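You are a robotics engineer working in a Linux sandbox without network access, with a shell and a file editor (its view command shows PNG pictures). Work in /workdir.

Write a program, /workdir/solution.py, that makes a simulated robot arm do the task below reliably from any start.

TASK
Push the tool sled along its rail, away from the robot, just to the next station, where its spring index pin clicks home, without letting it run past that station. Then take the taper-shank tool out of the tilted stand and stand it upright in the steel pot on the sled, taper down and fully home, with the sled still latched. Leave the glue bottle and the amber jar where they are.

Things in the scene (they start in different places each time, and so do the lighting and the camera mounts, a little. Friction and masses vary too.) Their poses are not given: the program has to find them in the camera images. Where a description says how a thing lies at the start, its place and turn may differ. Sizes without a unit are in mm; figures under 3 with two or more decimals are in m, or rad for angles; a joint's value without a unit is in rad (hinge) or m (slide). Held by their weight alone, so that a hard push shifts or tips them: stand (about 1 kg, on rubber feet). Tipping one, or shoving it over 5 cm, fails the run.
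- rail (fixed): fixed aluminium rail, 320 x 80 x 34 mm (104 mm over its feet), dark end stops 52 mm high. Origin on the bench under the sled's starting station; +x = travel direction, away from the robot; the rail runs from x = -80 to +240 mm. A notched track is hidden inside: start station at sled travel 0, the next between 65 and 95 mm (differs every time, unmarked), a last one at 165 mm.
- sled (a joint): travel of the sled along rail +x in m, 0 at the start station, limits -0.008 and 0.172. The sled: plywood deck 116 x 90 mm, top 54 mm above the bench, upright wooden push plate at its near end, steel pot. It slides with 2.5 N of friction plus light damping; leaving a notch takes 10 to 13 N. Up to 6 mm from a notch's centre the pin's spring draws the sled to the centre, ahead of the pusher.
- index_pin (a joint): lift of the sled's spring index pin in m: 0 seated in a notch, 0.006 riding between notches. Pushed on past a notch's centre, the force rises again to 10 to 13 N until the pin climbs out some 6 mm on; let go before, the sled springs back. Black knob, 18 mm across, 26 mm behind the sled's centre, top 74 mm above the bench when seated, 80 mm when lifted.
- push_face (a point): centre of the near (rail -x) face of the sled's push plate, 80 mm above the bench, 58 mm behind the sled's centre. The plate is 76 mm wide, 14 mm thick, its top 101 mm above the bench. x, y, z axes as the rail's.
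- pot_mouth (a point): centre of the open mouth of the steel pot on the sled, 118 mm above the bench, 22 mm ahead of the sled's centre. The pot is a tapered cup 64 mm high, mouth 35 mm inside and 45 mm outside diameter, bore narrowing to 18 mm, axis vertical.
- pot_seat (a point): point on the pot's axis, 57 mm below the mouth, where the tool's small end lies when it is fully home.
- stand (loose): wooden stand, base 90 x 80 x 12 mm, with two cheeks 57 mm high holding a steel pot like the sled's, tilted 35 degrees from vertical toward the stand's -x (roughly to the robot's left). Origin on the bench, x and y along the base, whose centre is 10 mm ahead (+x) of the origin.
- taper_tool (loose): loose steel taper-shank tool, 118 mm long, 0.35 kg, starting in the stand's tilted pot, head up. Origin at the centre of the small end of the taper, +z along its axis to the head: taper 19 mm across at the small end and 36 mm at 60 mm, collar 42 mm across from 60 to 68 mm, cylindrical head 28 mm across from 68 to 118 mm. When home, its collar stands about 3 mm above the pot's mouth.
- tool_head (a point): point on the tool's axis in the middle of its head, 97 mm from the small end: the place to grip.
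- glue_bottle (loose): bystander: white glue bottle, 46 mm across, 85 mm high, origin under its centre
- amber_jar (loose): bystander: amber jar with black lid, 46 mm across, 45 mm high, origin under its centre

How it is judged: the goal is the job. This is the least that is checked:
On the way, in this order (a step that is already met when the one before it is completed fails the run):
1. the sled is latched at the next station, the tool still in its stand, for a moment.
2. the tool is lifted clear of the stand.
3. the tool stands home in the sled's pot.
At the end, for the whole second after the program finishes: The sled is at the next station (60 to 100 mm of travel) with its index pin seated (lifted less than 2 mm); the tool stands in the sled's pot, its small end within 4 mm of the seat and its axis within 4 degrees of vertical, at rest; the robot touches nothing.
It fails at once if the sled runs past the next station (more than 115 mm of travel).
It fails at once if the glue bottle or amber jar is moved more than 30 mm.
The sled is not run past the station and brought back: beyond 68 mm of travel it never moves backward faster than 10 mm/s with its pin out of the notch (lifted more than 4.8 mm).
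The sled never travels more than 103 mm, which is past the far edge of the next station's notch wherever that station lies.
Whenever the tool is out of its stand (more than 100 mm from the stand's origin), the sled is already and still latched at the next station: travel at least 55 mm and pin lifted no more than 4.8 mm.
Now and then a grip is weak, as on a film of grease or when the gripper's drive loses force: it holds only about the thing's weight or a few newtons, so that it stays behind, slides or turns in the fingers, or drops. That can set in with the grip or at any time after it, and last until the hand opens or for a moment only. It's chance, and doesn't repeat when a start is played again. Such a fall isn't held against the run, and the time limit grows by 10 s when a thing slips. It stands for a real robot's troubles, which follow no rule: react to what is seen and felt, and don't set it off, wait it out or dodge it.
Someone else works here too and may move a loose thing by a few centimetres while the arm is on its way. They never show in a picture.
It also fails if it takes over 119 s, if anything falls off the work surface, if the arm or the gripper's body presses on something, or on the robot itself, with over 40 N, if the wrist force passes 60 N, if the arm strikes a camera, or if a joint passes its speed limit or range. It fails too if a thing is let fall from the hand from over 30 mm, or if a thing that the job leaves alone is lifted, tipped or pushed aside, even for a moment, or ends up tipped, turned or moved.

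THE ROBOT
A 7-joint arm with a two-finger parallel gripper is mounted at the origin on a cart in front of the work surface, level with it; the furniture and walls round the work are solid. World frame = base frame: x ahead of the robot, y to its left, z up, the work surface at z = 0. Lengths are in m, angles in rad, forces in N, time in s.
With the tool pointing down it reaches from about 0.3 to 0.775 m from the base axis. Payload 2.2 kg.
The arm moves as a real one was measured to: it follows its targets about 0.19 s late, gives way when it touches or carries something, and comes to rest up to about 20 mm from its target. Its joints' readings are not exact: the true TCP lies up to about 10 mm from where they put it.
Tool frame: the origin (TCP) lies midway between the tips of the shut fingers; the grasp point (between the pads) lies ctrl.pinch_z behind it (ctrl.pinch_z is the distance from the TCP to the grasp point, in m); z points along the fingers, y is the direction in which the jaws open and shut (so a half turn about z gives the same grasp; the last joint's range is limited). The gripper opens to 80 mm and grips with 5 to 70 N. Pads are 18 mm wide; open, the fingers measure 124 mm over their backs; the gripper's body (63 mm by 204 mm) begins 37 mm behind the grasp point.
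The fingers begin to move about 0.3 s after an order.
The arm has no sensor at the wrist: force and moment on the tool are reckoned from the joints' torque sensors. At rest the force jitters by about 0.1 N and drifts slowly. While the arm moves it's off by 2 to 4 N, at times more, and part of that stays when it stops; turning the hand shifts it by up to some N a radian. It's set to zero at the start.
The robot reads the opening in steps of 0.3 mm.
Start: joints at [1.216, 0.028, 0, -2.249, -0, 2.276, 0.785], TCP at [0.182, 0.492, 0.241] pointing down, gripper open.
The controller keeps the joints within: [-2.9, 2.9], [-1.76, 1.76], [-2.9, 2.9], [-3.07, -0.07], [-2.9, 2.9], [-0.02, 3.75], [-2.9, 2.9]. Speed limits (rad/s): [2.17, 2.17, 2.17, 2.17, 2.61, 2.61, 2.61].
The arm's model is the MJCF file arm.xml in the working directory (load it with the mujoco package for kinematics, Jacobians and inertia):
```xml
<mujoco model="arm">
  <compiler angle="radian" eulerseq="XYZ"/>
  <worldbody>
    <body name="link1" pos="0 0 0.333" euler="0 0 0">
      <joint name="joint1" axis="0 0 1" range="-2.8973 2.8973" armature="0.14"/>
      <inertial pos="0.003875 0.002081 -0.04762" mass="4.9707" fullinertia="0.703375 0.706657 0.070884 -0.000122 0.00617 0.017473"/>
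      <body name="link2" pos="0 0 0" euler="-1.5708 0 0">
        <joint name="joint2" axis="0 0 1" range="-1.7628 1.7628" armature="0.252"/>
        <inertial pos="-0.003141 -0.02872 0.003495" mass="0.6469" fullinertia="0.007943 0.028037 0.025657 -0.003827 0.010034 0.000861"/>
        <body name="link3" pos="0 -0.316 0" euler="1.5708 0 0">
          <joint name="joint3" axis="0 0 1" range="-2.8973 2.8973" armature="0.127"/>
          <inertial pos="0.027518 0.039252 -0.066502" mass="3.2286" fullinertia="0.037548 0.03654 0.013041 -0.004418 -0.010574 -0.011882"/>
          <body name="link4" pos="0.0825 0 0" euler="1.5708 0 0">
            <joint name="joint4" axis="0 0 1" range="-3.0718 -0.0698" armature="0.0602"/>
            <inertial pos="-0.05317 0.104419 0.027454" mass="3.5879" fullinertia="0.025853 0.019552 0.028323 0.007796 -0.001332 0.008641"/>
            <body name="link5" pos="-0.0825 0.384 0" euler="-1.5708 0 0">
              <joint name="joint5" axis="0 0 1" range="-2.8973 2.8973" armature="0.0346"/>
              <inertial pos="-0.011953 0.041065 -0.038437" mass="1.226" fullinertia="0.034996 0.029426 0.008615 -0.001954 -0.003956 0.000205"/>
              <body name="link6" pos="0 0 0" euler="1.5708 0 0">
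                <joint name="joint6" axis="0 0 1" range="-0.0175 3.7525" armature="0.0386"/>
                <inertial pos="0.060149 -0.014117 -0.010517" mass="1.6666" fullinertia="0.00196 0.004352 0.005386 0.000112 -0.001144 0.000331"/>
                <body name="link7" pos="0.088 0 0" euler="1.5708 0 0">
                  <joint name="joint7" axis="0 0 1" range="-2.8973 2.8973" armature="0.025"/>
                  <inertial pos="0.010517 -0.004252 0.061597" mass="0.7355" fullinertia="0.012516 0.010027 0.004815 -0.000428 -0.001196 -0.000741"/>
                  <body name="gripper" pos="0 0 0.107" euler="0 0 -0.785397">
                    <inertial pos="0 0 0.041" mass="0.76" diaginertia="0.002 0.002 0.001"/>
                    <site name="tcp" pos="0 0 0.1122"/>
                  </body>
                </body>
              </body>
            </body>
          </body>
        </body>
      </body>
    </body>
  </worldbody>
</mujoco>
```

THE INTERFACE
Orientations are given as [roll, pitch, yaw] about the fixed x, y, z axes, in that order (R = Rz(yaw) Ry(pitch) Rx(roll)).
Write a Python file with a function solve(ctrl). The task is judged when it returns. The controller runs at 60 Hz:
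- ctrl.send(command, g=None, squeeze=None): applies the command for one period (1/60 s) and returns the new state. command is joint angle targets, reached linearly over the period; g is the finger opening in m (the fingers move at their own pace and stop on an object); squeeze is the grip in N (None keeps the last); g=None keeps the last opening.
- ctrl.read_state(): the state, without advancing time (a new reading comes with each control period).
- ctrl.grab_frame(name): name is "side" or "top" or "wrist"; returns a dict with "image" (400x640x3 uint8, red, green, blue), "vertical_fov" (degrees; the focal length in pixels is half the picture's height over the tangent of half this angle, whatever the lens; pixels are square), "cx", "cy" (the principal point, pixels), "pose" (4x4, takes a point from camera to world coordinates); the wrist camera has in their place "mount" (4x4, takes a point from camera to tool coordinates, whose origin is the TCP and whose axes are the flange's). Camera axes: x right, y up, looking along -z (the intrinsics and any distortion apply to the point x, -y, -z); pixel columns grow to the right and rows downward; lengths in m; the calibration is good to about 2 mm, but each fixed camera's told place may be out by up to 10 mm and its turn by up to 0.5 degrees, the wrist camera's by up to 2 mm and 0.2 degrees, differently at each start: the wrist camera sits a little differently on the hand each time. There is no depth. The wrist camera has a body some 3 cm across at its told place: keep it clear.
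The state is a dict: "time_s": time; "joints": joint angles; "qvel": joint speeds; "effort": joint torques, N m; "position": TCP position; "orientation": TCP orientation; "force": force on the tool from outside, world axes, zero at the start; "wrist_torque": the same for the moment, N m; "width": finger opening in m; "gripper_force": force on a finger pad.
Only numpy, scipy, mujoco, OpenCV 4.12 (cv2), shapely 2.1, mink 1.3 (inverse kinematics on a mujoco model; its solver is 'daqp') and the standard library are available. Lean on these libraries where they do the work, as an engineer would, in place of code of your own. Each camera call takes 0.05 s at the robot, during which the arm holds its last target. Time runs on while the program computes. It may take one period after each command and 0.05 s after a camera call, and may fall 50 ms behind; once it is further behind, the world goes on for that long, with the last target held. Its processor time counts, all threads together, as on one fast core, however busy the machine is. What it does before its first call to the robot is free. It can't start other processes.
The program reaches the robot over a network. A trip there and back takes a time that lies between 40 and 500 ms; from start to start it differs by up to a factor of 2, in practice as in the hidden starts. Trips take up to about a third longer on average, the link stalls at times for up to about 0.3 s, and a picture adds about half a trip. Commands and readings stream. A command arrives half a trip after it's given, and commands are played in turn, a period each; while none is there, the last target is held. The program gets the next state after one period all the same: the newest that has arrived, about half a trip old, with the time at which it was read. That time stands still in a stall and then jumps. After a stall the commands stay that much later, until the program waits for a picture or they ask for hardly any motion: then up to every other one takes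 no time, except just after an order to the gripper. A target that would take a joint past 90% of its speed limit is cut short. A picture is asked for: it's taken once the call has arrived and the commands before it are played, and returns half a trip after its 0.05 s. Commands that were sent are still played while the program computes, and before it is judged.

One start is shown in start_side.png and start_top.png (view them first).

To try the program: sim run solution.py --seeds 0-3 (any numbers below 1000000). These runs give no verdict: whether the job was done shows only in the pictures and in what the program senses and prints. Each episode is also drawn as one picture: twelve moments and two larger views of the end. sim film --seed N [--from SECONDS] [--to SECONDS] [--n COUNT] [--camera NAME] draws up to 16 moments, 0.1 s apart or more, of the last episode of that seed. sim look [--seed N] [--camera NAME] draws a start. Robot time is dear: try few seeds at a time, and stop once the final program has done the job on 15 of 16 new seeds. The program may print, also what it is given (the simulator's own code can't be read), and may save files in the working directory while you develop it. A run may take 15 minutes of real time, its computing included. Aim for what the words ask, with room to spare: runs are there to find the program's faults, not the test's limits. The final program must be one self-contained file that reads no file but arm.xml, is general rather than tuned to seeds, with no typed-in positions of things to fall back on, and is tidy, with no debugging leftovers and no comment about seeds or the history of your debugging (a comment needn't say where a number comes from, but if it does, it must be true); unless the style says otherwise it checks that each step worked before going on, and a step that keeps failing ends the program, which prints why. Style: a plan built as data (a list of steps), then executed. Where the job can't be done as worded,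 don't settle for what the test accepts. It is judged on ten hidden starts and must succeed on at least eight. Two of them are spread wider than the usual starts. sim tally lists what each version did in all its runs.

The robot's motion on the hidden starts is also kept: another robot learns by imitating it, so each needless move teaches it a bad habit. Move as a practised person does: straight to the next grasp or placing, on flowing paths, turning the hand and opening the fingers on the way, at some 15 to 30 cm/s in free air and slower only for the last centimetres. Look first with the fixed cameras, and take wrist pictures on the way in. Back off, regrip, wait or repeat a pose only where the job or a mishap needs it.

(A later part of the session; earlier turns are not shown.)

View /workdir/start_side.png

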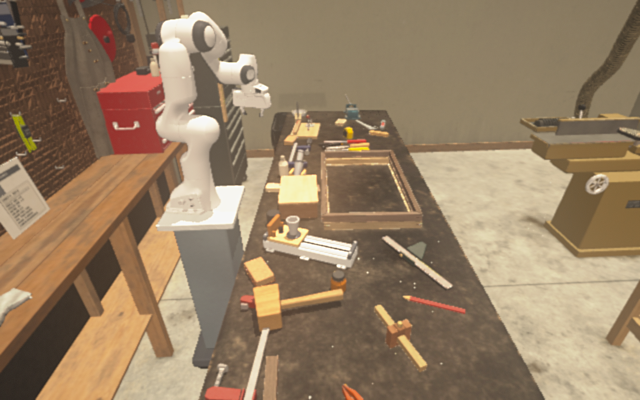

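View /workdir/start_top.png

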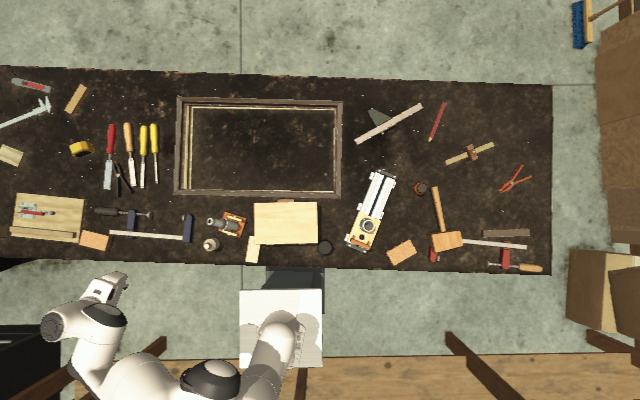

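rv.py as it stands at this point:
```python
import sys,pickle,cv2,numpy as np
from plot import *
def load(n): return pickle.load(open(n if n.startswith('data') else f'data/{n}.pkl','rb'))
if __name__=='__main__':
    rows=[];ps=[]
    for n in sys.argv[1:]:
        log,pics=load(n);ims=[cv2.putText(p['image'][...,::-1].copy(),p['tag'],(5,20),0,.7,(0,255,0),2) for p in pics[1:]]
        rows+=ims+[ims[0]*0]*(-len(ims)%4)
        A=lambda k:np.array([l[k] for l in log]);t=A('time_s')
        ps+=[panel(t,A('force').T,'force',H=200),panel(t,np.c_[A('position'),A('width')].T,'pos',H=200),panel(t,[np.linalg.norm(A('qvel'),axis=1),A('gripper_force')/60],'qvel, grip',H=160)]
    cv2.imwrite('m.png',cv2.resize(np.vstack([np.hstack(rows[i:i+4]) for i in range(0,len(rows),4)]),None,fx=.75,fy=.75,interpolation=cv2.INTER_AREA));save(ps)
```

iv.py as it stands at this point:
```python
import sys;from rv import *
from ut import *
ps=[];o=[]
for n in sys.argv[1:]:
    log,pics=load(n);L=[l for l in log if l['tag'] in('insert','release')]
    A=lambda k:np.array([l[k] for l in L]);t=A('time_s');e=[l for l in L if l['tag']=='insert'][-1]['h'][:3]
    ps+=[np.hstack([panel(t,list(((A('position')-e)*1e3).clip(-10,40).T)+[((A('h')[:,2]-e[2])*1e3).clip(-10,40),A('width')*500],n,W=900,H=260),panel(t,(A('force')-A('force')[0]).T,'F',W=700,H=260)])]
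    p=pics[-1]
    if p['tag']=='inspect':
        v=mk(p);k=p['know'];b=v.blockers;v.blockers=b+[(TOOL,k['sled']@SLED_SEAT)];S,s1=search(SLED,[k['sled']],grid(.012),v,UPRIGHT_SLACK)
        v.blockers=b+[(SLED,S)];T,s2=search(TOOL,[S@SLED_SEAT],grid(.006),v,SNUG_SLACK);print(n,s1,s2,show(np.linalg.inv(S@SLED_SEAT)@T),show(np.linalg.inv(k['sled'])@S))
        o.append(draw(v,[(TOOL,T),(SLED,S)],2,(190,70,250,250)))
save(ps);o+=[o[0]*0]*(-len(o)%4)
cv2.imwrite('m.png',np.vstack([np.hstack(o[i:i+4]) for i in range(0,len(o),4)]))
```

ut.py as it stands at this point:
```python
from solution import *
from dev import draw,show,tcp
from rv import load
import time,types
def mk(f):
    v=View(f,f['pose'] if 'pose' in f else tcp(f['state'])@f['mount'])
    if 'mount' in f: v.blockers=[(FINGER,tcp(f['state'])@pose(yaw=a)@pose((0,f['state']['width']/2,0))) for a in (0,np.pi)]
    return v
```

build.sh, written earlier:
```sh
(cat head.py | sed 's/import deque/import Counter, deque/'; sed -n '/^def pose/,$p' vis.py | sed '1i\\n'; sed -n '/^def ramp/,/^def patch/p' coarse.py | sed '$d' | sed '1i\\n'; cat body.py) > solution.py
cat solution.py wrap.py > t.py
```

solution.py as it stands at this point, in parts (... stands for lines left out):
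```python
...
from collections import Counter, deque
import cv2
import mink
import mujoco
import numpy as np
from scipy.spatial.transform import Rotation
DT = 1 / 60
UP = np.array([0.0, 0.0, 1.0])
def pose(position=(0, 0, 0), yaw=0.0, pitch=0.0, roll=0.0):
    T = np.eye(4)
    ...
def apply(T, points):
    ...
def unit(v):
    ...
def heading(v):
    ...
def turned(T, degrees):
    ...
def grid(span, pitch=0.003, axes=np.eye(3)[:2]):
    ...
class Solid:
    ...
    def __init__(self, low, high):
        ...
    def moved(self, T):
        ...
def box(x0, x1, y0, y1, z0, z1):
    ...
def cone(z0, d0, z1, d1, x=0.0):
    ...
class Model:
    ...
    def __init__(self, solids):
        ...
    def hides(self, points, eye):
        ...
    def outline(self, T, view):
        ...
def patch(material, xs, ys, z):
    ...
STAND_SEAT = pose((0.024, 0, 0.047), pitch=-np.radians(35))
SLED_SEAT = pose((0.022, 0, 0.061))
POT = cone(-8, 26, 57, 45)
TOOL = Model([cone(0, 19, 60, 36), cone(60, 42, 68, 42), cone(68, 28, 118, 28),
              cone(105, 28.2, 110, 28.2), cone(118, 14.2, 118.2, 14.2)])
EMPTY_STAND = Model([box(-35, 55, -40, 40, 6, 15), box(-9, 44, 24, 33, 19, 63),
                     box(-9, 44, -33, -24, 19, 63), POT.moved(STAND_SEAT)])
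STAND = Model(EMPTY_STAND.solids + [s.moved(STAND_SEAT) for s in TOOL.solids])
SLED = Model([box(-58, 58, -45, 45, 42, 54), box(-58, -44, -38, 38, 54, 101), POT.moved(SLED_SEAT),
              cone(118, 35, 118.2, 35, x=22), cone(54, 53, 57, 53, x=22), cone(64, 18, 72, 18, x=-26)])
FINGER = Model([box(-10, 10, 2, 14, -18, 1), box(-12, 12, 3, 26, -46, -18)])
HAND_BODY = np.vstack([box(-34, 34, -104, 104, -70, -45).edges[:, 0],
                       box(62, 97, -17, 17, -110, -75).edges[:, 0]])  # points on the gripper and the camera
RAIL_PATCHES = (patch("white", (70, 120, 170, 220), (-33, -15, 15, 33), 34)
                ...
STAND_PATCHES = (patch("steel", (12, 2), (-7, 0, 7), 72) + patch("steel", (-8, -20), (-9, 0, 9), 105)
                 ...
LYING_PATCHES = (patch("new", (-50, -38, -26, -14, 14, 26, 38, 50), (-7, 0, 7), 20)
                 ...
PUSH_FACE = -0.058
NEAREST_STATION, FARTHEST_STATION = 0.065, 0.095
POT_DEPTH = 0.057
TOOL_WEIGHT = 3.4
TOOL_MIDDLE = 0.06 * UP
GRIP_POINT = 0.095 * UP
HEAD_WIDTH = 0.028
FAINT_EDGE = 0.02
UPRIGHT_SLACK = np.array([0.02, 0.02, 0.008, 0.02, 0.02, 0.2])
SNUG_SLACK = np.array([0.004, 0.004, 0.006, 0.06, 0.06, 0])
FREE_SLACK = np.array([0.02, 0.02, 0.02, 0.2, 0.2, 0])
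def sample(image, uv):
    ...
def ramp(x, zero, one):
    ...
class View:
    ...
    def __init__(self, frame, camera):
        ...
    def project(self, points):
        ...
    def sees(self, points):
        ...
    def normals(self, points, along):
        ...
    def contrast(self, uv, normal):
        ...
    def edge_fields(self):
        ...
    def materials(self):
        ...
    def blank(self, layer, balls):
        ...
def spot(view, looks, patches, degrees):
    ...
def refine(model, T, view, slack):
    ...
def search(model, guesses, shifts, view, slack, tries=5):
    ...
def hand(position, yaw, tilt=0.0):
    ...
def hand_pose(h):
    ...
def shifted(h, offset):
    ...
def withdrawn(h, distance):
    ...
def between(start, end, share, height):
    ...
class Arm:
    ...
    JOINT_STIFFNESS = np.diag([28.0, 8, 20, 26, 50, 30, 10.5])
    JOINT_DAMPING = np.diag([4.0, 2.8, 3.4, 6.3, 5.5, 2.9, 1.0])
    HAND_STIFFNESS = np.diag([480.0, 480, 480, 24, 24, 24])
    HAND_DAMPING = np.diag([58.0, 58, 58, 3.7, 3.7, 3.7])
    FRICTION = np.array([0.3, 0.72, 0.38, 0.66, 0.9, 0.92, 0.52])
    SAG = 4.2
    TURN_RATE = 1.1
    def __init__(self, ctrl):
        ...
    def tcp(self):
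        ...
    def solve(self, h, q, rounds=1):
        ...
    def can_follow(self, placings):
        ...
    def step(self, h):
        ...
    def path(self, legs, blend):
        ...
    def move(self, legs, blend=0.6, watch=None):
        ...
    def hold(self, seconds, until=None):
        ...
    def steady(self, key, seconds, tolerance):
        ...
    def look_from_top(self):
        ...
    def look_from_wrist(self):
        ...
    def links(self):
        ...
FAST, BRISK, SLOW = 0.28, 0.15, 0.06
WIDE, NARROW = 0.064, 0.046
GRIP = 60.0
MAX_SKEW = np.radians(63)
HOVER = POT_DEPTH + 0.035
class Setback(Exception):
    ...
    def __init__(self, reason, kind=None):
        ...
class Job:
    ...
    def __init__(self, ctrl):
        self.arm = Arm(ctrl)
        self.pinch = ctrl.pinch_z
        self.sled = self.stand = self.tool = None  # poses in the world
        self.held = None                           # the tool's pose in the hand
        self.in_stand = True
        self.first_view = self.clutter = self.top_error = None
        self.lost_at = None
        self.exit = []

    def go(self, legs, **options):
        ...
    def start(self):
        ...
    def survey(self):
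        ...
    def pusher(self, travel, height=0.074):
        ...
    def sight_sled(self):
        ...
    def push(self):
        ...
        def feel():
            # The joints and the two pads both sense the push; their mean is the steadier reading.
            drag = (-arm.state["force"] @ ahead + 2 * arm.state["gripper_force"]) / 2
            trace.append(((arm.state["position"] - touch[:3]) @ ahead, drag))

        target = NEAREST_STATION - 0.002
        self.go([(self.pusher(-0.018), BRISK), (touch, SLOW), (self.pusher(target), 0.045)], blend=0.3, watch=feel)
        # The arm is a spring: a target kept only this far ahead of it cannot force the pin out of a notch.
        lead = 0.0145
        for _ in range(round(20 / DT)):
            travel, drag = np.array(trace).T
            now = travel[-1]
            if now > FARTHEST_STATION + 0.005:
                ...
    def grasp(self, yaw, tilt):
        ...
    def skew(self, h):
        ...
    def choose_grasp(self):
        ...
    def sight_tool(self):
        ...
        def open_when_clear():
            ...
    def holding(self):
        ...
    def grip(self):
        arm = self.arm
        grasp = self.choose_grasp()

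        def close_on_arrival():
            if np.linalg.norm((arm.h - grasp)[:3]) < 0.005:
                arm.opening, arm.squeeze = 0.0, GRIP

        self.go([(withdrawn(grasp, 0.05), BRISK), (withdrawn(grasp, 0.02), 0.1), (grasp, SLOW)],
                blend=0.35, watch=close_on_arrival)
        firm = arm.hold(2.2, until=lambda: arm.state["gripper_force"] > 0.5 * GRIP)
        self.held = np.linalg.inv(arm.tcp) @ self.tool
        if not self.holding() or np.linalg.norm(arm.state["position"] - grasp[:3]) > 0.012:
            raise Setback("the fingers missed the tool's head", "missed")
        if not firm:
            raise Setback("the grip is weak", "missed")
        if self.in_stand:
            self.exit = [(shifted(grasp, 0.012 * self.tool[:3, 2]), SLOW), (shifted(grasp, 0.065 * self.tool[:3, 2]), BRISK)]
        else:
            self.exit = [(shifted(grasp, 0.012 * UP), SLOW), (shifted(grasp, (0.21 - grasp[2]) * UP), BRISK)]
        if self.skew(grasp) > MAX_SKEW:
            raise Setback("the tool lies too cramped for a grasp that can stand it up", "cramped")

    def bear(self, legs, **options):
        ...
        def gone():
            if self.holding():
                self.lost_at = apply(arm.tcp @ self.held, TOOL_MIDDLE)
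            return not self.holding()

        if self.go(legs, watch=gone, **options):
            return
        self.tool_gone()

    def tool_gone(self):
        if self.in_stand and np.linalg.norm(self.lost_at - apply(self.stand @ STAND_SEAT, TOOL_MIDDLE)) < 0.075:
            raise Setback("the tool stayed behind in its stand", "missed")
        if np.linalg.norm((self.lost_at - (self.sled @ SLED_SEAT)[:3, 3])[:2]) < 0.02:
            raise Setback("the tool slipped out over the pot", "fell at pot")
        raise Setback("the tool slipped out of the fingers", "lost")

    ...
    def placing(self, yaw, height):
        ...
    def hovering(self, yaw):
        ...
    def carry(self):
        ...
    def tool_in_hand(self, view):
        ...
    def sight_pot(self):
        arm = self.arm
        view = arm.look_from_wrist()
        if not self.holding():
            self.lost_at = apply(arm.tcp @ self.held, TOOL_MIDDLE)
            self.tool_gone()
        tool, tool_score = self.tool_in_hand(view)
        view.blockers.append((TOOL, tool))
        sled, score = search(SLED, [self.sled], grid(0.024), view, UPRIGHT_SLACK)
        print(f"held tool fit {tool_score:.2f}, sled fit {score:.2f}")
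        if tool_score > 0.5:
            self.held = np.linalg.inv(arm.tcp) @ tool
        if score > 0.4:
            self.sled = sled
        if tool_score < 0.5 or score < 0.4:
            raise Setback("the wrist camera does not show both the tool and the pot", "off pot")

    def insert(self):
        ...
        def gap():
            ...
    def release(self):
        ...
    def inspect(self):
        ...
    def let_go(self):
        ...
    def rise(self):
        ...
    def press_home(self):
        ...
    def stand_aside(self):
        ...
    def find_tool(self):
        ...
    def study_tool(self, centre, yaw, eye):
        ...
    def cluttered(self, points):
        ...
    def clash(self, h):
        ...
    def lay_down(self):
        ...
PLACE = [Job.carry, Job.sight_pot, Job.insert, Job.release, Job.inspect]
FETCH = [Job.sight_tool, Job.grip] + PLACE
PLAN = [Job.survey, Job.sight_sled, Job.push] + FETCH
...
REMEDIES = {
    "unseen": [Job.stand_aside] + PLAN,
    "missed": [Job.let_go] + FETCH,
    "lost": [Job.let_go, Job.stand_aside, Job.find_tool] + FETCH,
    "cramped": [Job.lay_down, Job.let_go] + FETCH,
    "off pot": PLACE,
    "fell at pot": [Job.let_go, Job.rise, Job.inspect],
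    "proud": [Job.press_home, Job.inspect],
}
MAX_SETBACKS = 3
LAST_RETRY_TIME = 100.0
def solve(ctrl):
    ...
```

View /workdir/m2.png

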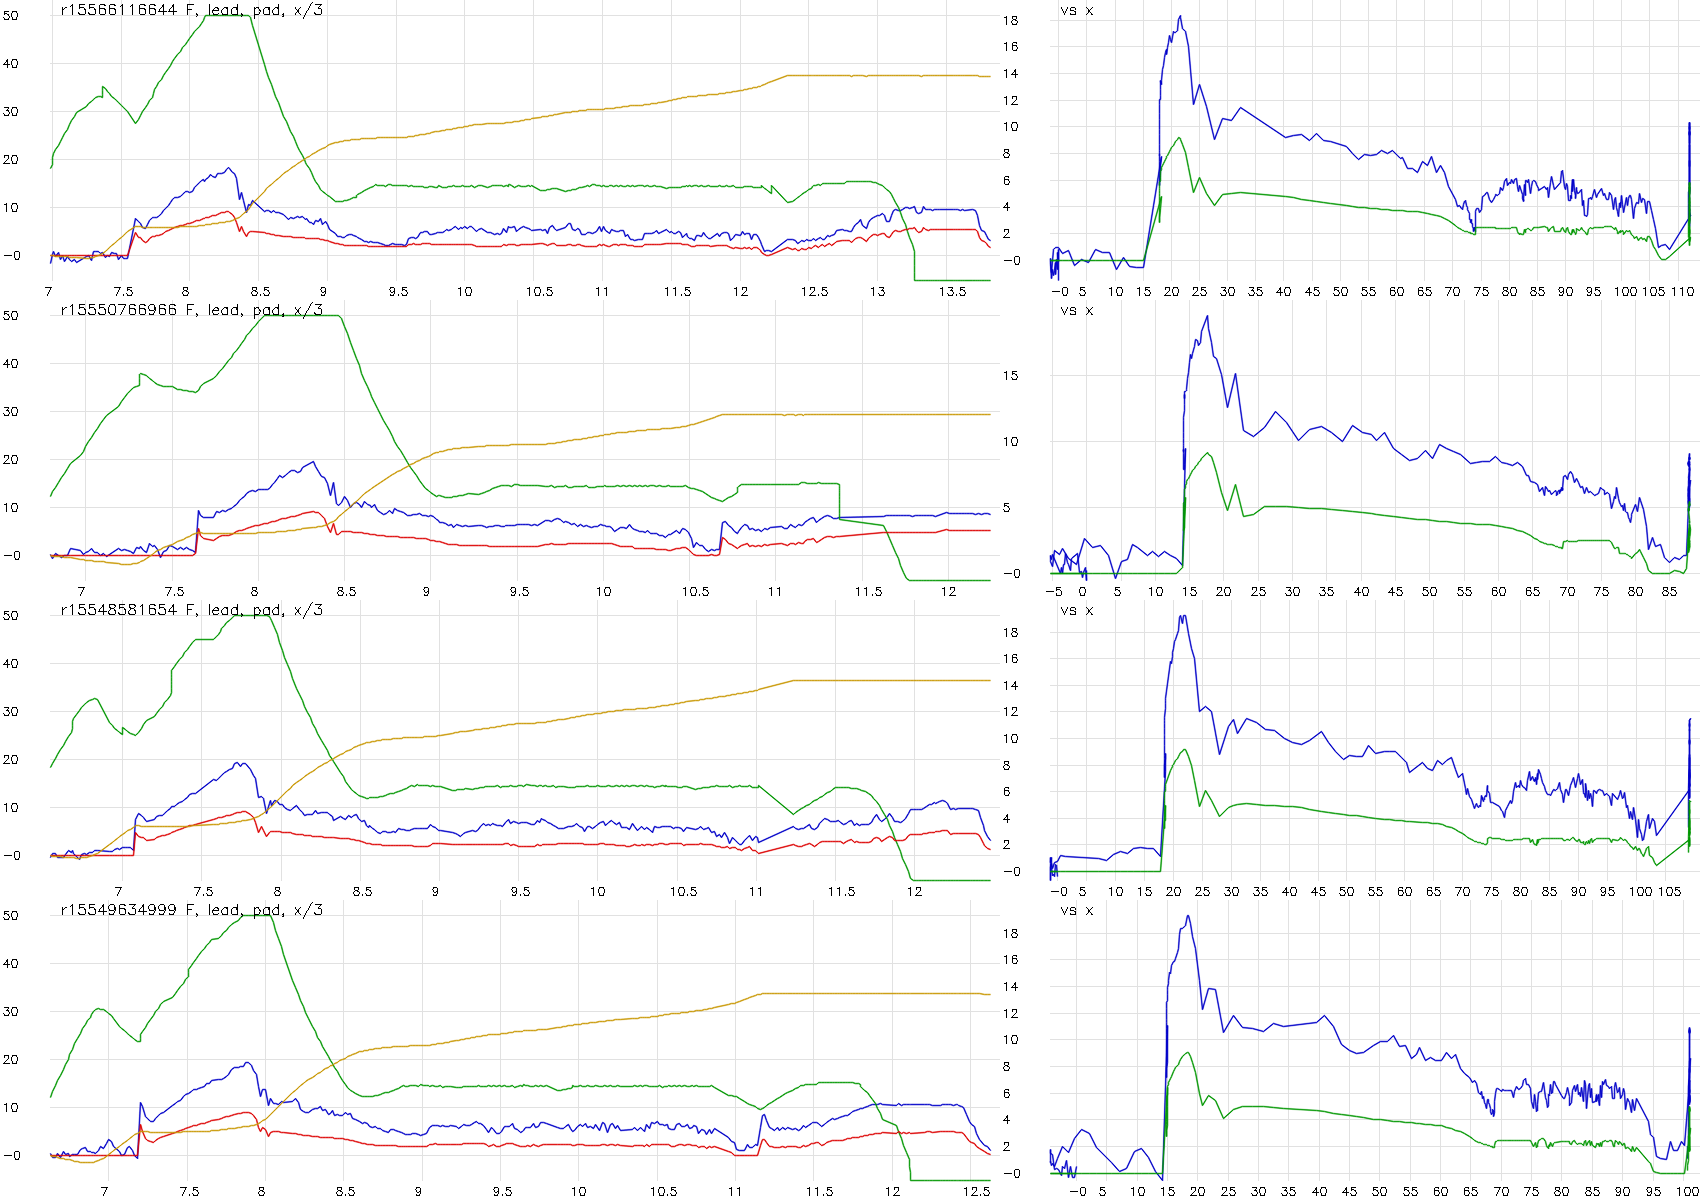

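```bash
cd /workdir; python - <<'E'
from rv import *
ps=[]
for n in ['r15550766966','r15548581654','r15549634999']:
    log,pics=load(n);L=[l for l in log if l['tag']=='press_home' and l['position'][2]<.19 and l['width']<.005]
    A=lambda k:np.array([l[k] for l in L])
    ps.append(np.hstack([panel(A('time_s'),[A('position')[:,2]*1e3],'z',W=750),panel(A('position')[:,2]*1e3,[A('force')[:,2]],'F v z',W=750)]))
log,pics=load('r15566116644');L=[l for l in log if 17<l['time_s']<30];A=lambda k:np.array([l[k] for l in L])
ps.append(panel(A('time_s'),[A('width')*1e3,A('gripper_force'),A('position')[:,2]*200,A('position')[:,1]*200,A('force')[:,2]*3],'slip: width, pad, z, y, Fz'))
save(ps)
E
python iv.py r15550766966 r15548581654 r15549634999 r15566116644 >/dev/null; cp m.png m3.png; python - <<'E'
from ut import *
for n in ['r15550766966','r15548581654','r15549634999']:
  log,pics=load(n)
  for p in pics[-2:]:
        v=mk(p);k=p['know'];b=v.blockers;v.blockers=b+[(TOOL,k['sled']@SLED_SEAT)];S,s1=search(SLED,[k['sled']],grid(.012),v,UPRIGHT_SLACK)
        v.blockers=b+[(SLED,S)];T,s2=search(TOOL,[S@SLED_SEAT],grid(.006),v,SNUG_SLACK);print(n,p['state']['position'][2].round(3),show(np.linalg.inv(S@SLED_SEAT)@T),'sled z',S[2,3].round(4),'tool z',T[2,3].round(4))
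E
python - <<'E'
import sys;sys.path.insert(0,'/workdir')
from rv import *
ps=[]
for n in ['r15550766966','r15548581654','r15549634999']:
    log,pics=load(n);L=[l for l in log if l['tag'] in('press_home',) and l['position'][2]<.186 and l['width']<.005]
    A=lambda k:np.array([l[k] for l in L])
    ps.append(np.hstack([panel(A('time_s'),[A('position')[:,2]*1e3],'z',W=750),panel(A('position')[:,2]*1e3,[A('force')[:,2]],'F v z',W=750)]))
log,pics=load('r15566116644');L=[l for l in log if 17<l['time_s']<30];A=lambda k:np.array([l[k] for l in L])
ps.append(panel(A('time_s'),[A('width')*1e3,A('gripper_force'),A('position')[:,2]*200,A('position')[:,1]*200,A('force')[:,2]*3],'slip: width, pad, z, y, Fz'))
save(ps)
E
```

View /workdir/m2.png

```text
r15550766966 0.24 (array([-0.3,  0.1,  0.8]), array([0.1, 0.2, 0. ])) sled z 0.0033 tool z 0.0654
r15550766966 0.235 (array([-0.6, -0. ,  0.3]), array([0.1, 0.5, 0. ])) sled z 0.0036 tool z 0.0652
r15548581654 0.236 (array([-0.1,  0.2,  0.3]), array([ 0.2, -0.2,  0. ])) sled z 0.0032 tool z 0.0647
r15548581654 0.235 (array([-0.8, -0.3, -0. ]), array([-0.1,  0.6,  0. ])) sled z 0.0042 tool z 0.0656
r15549634999 0.239 (array([0.1, 0. , 2.2]), array([-0.1,  0.1, -0. ])) sled z 0.0022 tool z 0.0657
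r15549634999 0.234 (array([0.1, 0.1, 2. ]), array([0.1, 0.3, 0. ])) sled z 0.0023 tool z 0.0655
/workdir/dev.py:7: RuntimeWarning: invalid value encountered in power
  im=cv2.resize(v.image[...,::-1],None,fx=k,fy=k,interpolation=cv2.INTER_CUBIC);im=(255*(im/255)**.8).astype(np.uint8)
/workdir/dev.py:7: RuntimeWarning: invalid value encountered in cast
  im=cv2.resize(v.image[...,::-1],None,fx=k,fy=k,interpolation=cv2.INTER_CUBIC);im=(255*(im/255)**.8).astype(np.uint8)
```

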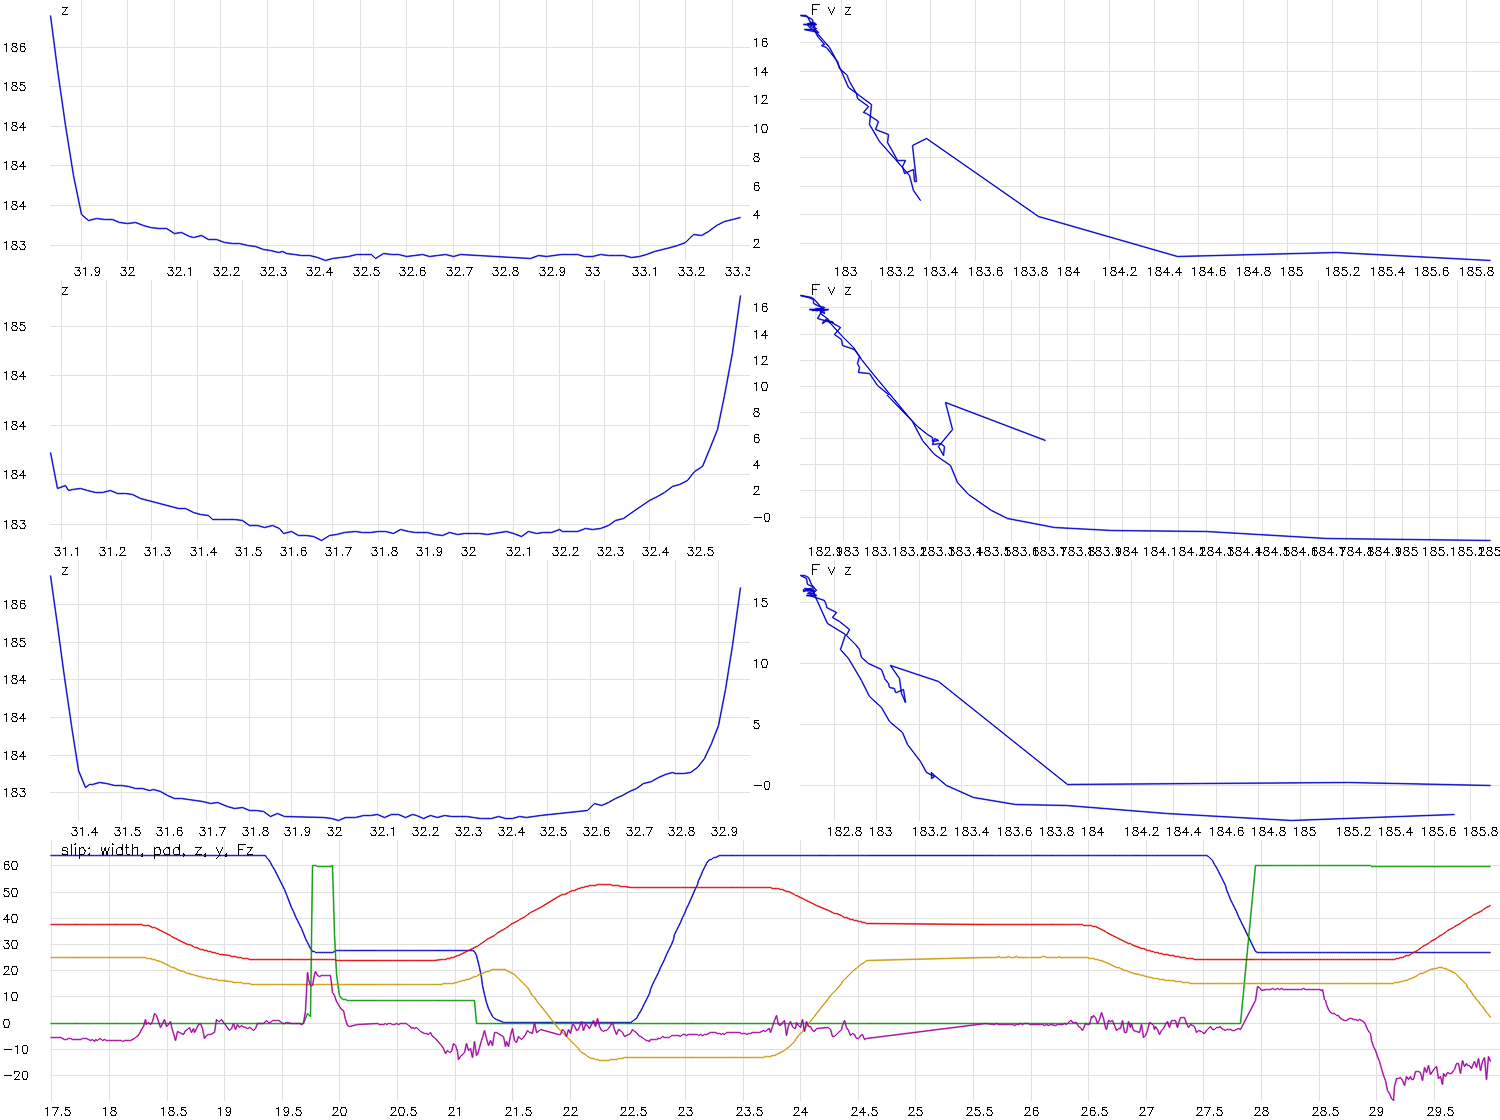

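```bash
cd /workdir; python - <<'E'
s=open('solution.py').read()
a=s.index("        firm = arm.hold(2.2");b=s.index("    def tool_gone")
s=s[:a]+'''        self.gripped_at = grasp
        self.check_grip()

    def regrip(self):
        """Put the tool back where it was, and open and shut the fingers on it."""
        arm = self.arm
        arm.load, self.exit = 0.0, []
        self.go([(self.gripped_at, SLOW)], blend=0.3)
        arm.opening = NARROW
        arm.hold(2.0, until=lambda: arm.state["width"] > HEAD_WIDTH + 0.005)
        arm.opening = 0.0
        self.check_grip()

    def firm(self):
        return self.arm.state["gripper_force"] > 0.5 * GRIP

    def check_grip(self):
        arm, grasp = self.arm, self.gripped_at
        arm.hold(2.2, until=self.firm)
        self.held = np.linalg.inv(arm.tcp) @ self.tool
        self.last_seen = apply(self.tool, TOOL_MIDDLE)
        if not self.holding() or np.linalg.norm(arm.state["position"] - grasp[:3]) > 0.012:
            raise Setback("the fingers missed the tool's head", "missed")
        if not self.firm():
            raise Setback("the grip is weak", "weak")
        lift = 0.065 * self.tool[:3, 2] if self.in_stand else max(0.21 - grasp[2], 0.1) * UP
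        self.exit = [(shifted(grasp, 0.012 * unit(lift)), SLOW), (shifted(grasp, lift), BRISK)]
        if self.skew(grasp) > MAX_SKEW:
            raise Setback("the tool lies too cramped for a grasp that can stand it up", "cramped")

    def bear(self, legs, **options):
        """Move with the tool; stop if it leaves the fingers, or if the grip fades before it is lifted."""
        arm = self.arm
        arm.load = TOOL_WEIGHT

        def trouble():
            if not self.holding():
                return True
            self.last_seen = apply(arm.tcp @ self.held, TOOL_MIDDLE)
            return not self.firm() and np.linalg.norm((arm.h - self.gripped_at)[:3]) < 0.012

        if self.go(legs, watch=trouble, **options):
            return
        if self.holding() and np.linalg.norm((arm.h - self.gripped_at)[:3]) < 0.04:
            raise Setback("the grip went weak", "weak")
        self.tool_gone()

'''+s[b:]
s=s.replace("""            self.lost_at = apply(arm.tcp @ self.held, TOOL_MIDDLE)
            self.tool_gone()""","""            self.last_seen = apply(arm.tcp @ self.held, TOOL_MIDDLE)
            self.tool_gone()""").replace("self.lost_at = None","self.gripped_at = self.last_seen = None").replace("lost_at","last_seen")
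s=s.replace('''    "lost": [''','''    "weak": [Job.regrip] + PLACE,
    "lost": [''').replace("FARTHEST_STATION + 0.005","FARTHEST_STATION + 0.007")
open('solution.py','w').write(s)
E
sed -i 's/cv2.resize(v.image\[...,::-1\]/cv2.resize(v.image[...,::-1].astype(np.uint8)/' dev.py
cat > x_drop.py <<'E'
def _hook(s, g, f):
    if s.tag == 'carry' and s.count['carry'] == 1:
        if not hasattr(s, 'at'): s.at = int(np.random.default_rng().integers(45, 150)); print('DROP at', s.at)
        if s.at < s.n < s.at + 12: return 0.036, f
    return g, f
E
sh build.sh x_drop.py; sim run t.py --seeds 10-13 | tee out.txt
```

```text
seed 10: ran (60.58 s, 2.07 s of it while the program computed)
  peaks (forces smoothed over 0.04 s; joint_speed as a share of its limit): {'wrist_N': 18.44, 'joint_speed': 0.48}
  printed:
    top view: rail 0.93, stand 0.88
    sled fit 0.68
    latched at 82 mm
    stand fit 0.89, tool fit 0.91, 15 mm from where expected
      [18.0] grip err [ 0.2 -0.5  1.5] held [ 1.2 -0.4 87.2] [ 0.  0. -1.]
    DROP at 146
    carry: the tool slipped out of the fingers
    top view: tool in stand 0.67, lying 0.86
    fallen tool fit 0.91
      tool [ 0.717 -0.048  0.026] [ 0.953 -0.303  0.017]
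    tool fit 0.81
      [37.3] grip err [-1.6 -1.   1. ] held [93.7  1.8 -4.5] [-1.   -0.   -0.04]
    grip: the tool lies too cramped for a grasp that can stand it up
    tool fit 0.90
      [48.4] grip err [-0.5 -1.1  1.7] held [65.3  0.8 61.8] [-0.69 -0.   -0.72]
    held tool fit 0.77, sled fit 0.67
      [53.0] sight_pot err [ 1.3  1.2 -1. ] held [68.9  1.9 61.4] [-0.7  -0.03 -0.71]
    tool set down 2 mm above the seat
    tool fit 0.90: 2.4 mm from the seat, leaning 0.9 degrees
    done: the sled is latched and the tool is home
    data/r15719616372.pkl
seed 11: ran (31.17 s, 0.82 s of it while the program computed)
  peaks (forces smoothed over 0.04 s; joint_speed as a share of its limit): {'wrist_N': 18.7, 'joint_speed': 0.52}
  printed:
    top view: rail 0.93, stand 0.85
    sled fit 0.74
    latched at 72 mm
    stand fit 0.91, tool fit 0.88, 25 mm from where expected
      [17.1] grip err [0.9 1.1 0.9] held [-12.4  -0.9  86.8] [ 0.12  0.   -0.99]
    DROP at 121
    carry: the grip went weak
    held tool fit 0.91, sled fit 0.91
      [24.4] sight_pot err [-0.6  0.1  0.1] held [-9.9 -0.7 89.2] [ 0.13  0.01 -0.99]
    tool set down 5 mm above the seat
    tool fit 0.87: 2.2 mm from the seat, leaning 0.3 degrees
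    done: the sled is latched and the tool is home
    data/r15699816531.pkl
seed 12: ran (55.22 s, 2.64 s of it while the program computed)
  peaks (forces smoothed over 0.04 s; joint_speed as a share of its limit): {'wrist_N': 19.02, 'joint_speed': 1.01}
  printed:
    top view: rail 0.89, stand 0.87
    sled fit 0.71
    latched at 75 mm
    stand fit 0.90, tool fit 0.89, 15 mm from where expected
      [16.9] grip err [1.4 1.2 0.5] held [-13.   -1.3  86.6] [ 0.12  0.   -0.99]
    DROP at 62
    carry: the tool slipped out of the fingers
    top view: tool in stand 0.70, lying 0.76
    fallen tool fit 0.32
      tool [0.264 0.618 0.105] [ 0.226 -0.874 -0.429]
    find_tool: the wrist camera does not show the fallen tool
    top view: tool in stand 0.69, lying 0.76
    fallen tool fit 0.31
      tool [0.264 0.64  0.109] [ 0.232 -0.884 -0.406]
    find_tool: the wrist camera does not show the fallen tool
    top view: tool in stand 0.70, lying 0.76
    fallen tool fit 0.28
      tool [0.262 0.613 0.107] [ 0.375 -0.785  0.493]
    find_tool: the wrist camera does not show the fallen tool
    giving up, because the wrist camera does not show the fallen tool
    data/r15708618228.pkl
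seed 13: ran (46.84 s, 1.93 s of it while the program computed)
  peaks (forces smoothed over 0.04 s; joint_speed as a share of its limit): {'wrist_N': 18.27, 'joint_speed': 0.68}
  printed:
    top view: rail 0.85, stand 0.84
    sled fit 0.70
    latched at 68 mm
    stand fit 0.91, tool fit 0.93, 11 mm from where expected
      [16.1] grip err [ 0.  -0.7  0.9] held [ 1.   0.2 86.5] [ 0.  0. -1.]
    DROP at 115
    carry: the tool slipped out of the fingers
    top view: tool in stand 0.67, lying 0.76
    fallen tool fit 0.87
      tool [ 0.6   -0.084  0.026] [0.906 0.423 0.008]
    tool fit 0.88
      [33.8] grip err [ 0.7  0.5 -0.9] held [82.7  0.2 39.6] [-0.86 -0.   -0.51]
    held tool fit 0.85, sled fit 0.64
      [39.4] sight_pot err [ 1.4 -0.1 -1.3] held [83.4  1.6 38.4] [-0.87 -0.01 -0.5 ]
    tool set down 3 mm above the seat
    tool fit 0.75: 4.3 mm from the seat, leaning 2.6 degrees
    done: the sled is latched and the tool is home
    data/r15707309894.pkl
seed 10 drawn, picture: /workdir/pics/film_19_10.png
seed 11 drawn, picture: /workdir/pics/film_19_11.png
seed 12 drawn, picture: /workdir/pics/film_19_12.png
seed 13 drawn, picture: /workdir/pics/film_19_13.png
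4 run
```

```bash
cd /workdir; cat > rv2.py <<'E'
import sys;from rv import *
rows=[]
for n in sys.argv[1:]:
    log,pics=load(n);i=[k for k,p in enumerate(pics) if p['tag']=='find_tool'][0]
    ims=[cv2.putText(p['image'][...,::-1].copy(),p['tag'],(5,20),0,.7,(0,255,0),2) for p in pics[i:i+6]];rows+=ims+[ims[0]*0]*(-len(ims)%3)
    v=np.array([l['qvel'] for l in log])/[2.17,2.17,2.17,2.17,2.61,2.61,2.61];k=np.unravel_index(abs(v).argmax(),v.shape);l=log[k[0]];print(n,k,v[k],l['tag'],l['time_s'],l['joints'].round(2),l['h'].round(2))
cv2.imwrite('m.png',np.vstack([np.hstack(rows[i:i+3]) for i in range(0,len(rows),3)]))
E
python rv2.py r15708618228 r15707309894
```

View /workdir/m.png

View /workdir/pics/film_19_10.png

```text
r15708618228 (np.int64(1377), np.int64(0)) 1.0096817099956277 find_tool 26.2833 [-0.65 -1.14  0.8  -2.93  0.76  1.84  0.02] [0.29 0.2  0.24 0.59 0.  ]
r15707309894 (np.int64(1977), np.int64(6)) 0.684668293640968 carry 37.6333 [-0.25  0.22 -0.02 -2.06 -0.44  2.5  -1.25] [ 0.59 -0.23  0.25  1.58  0.69]
```

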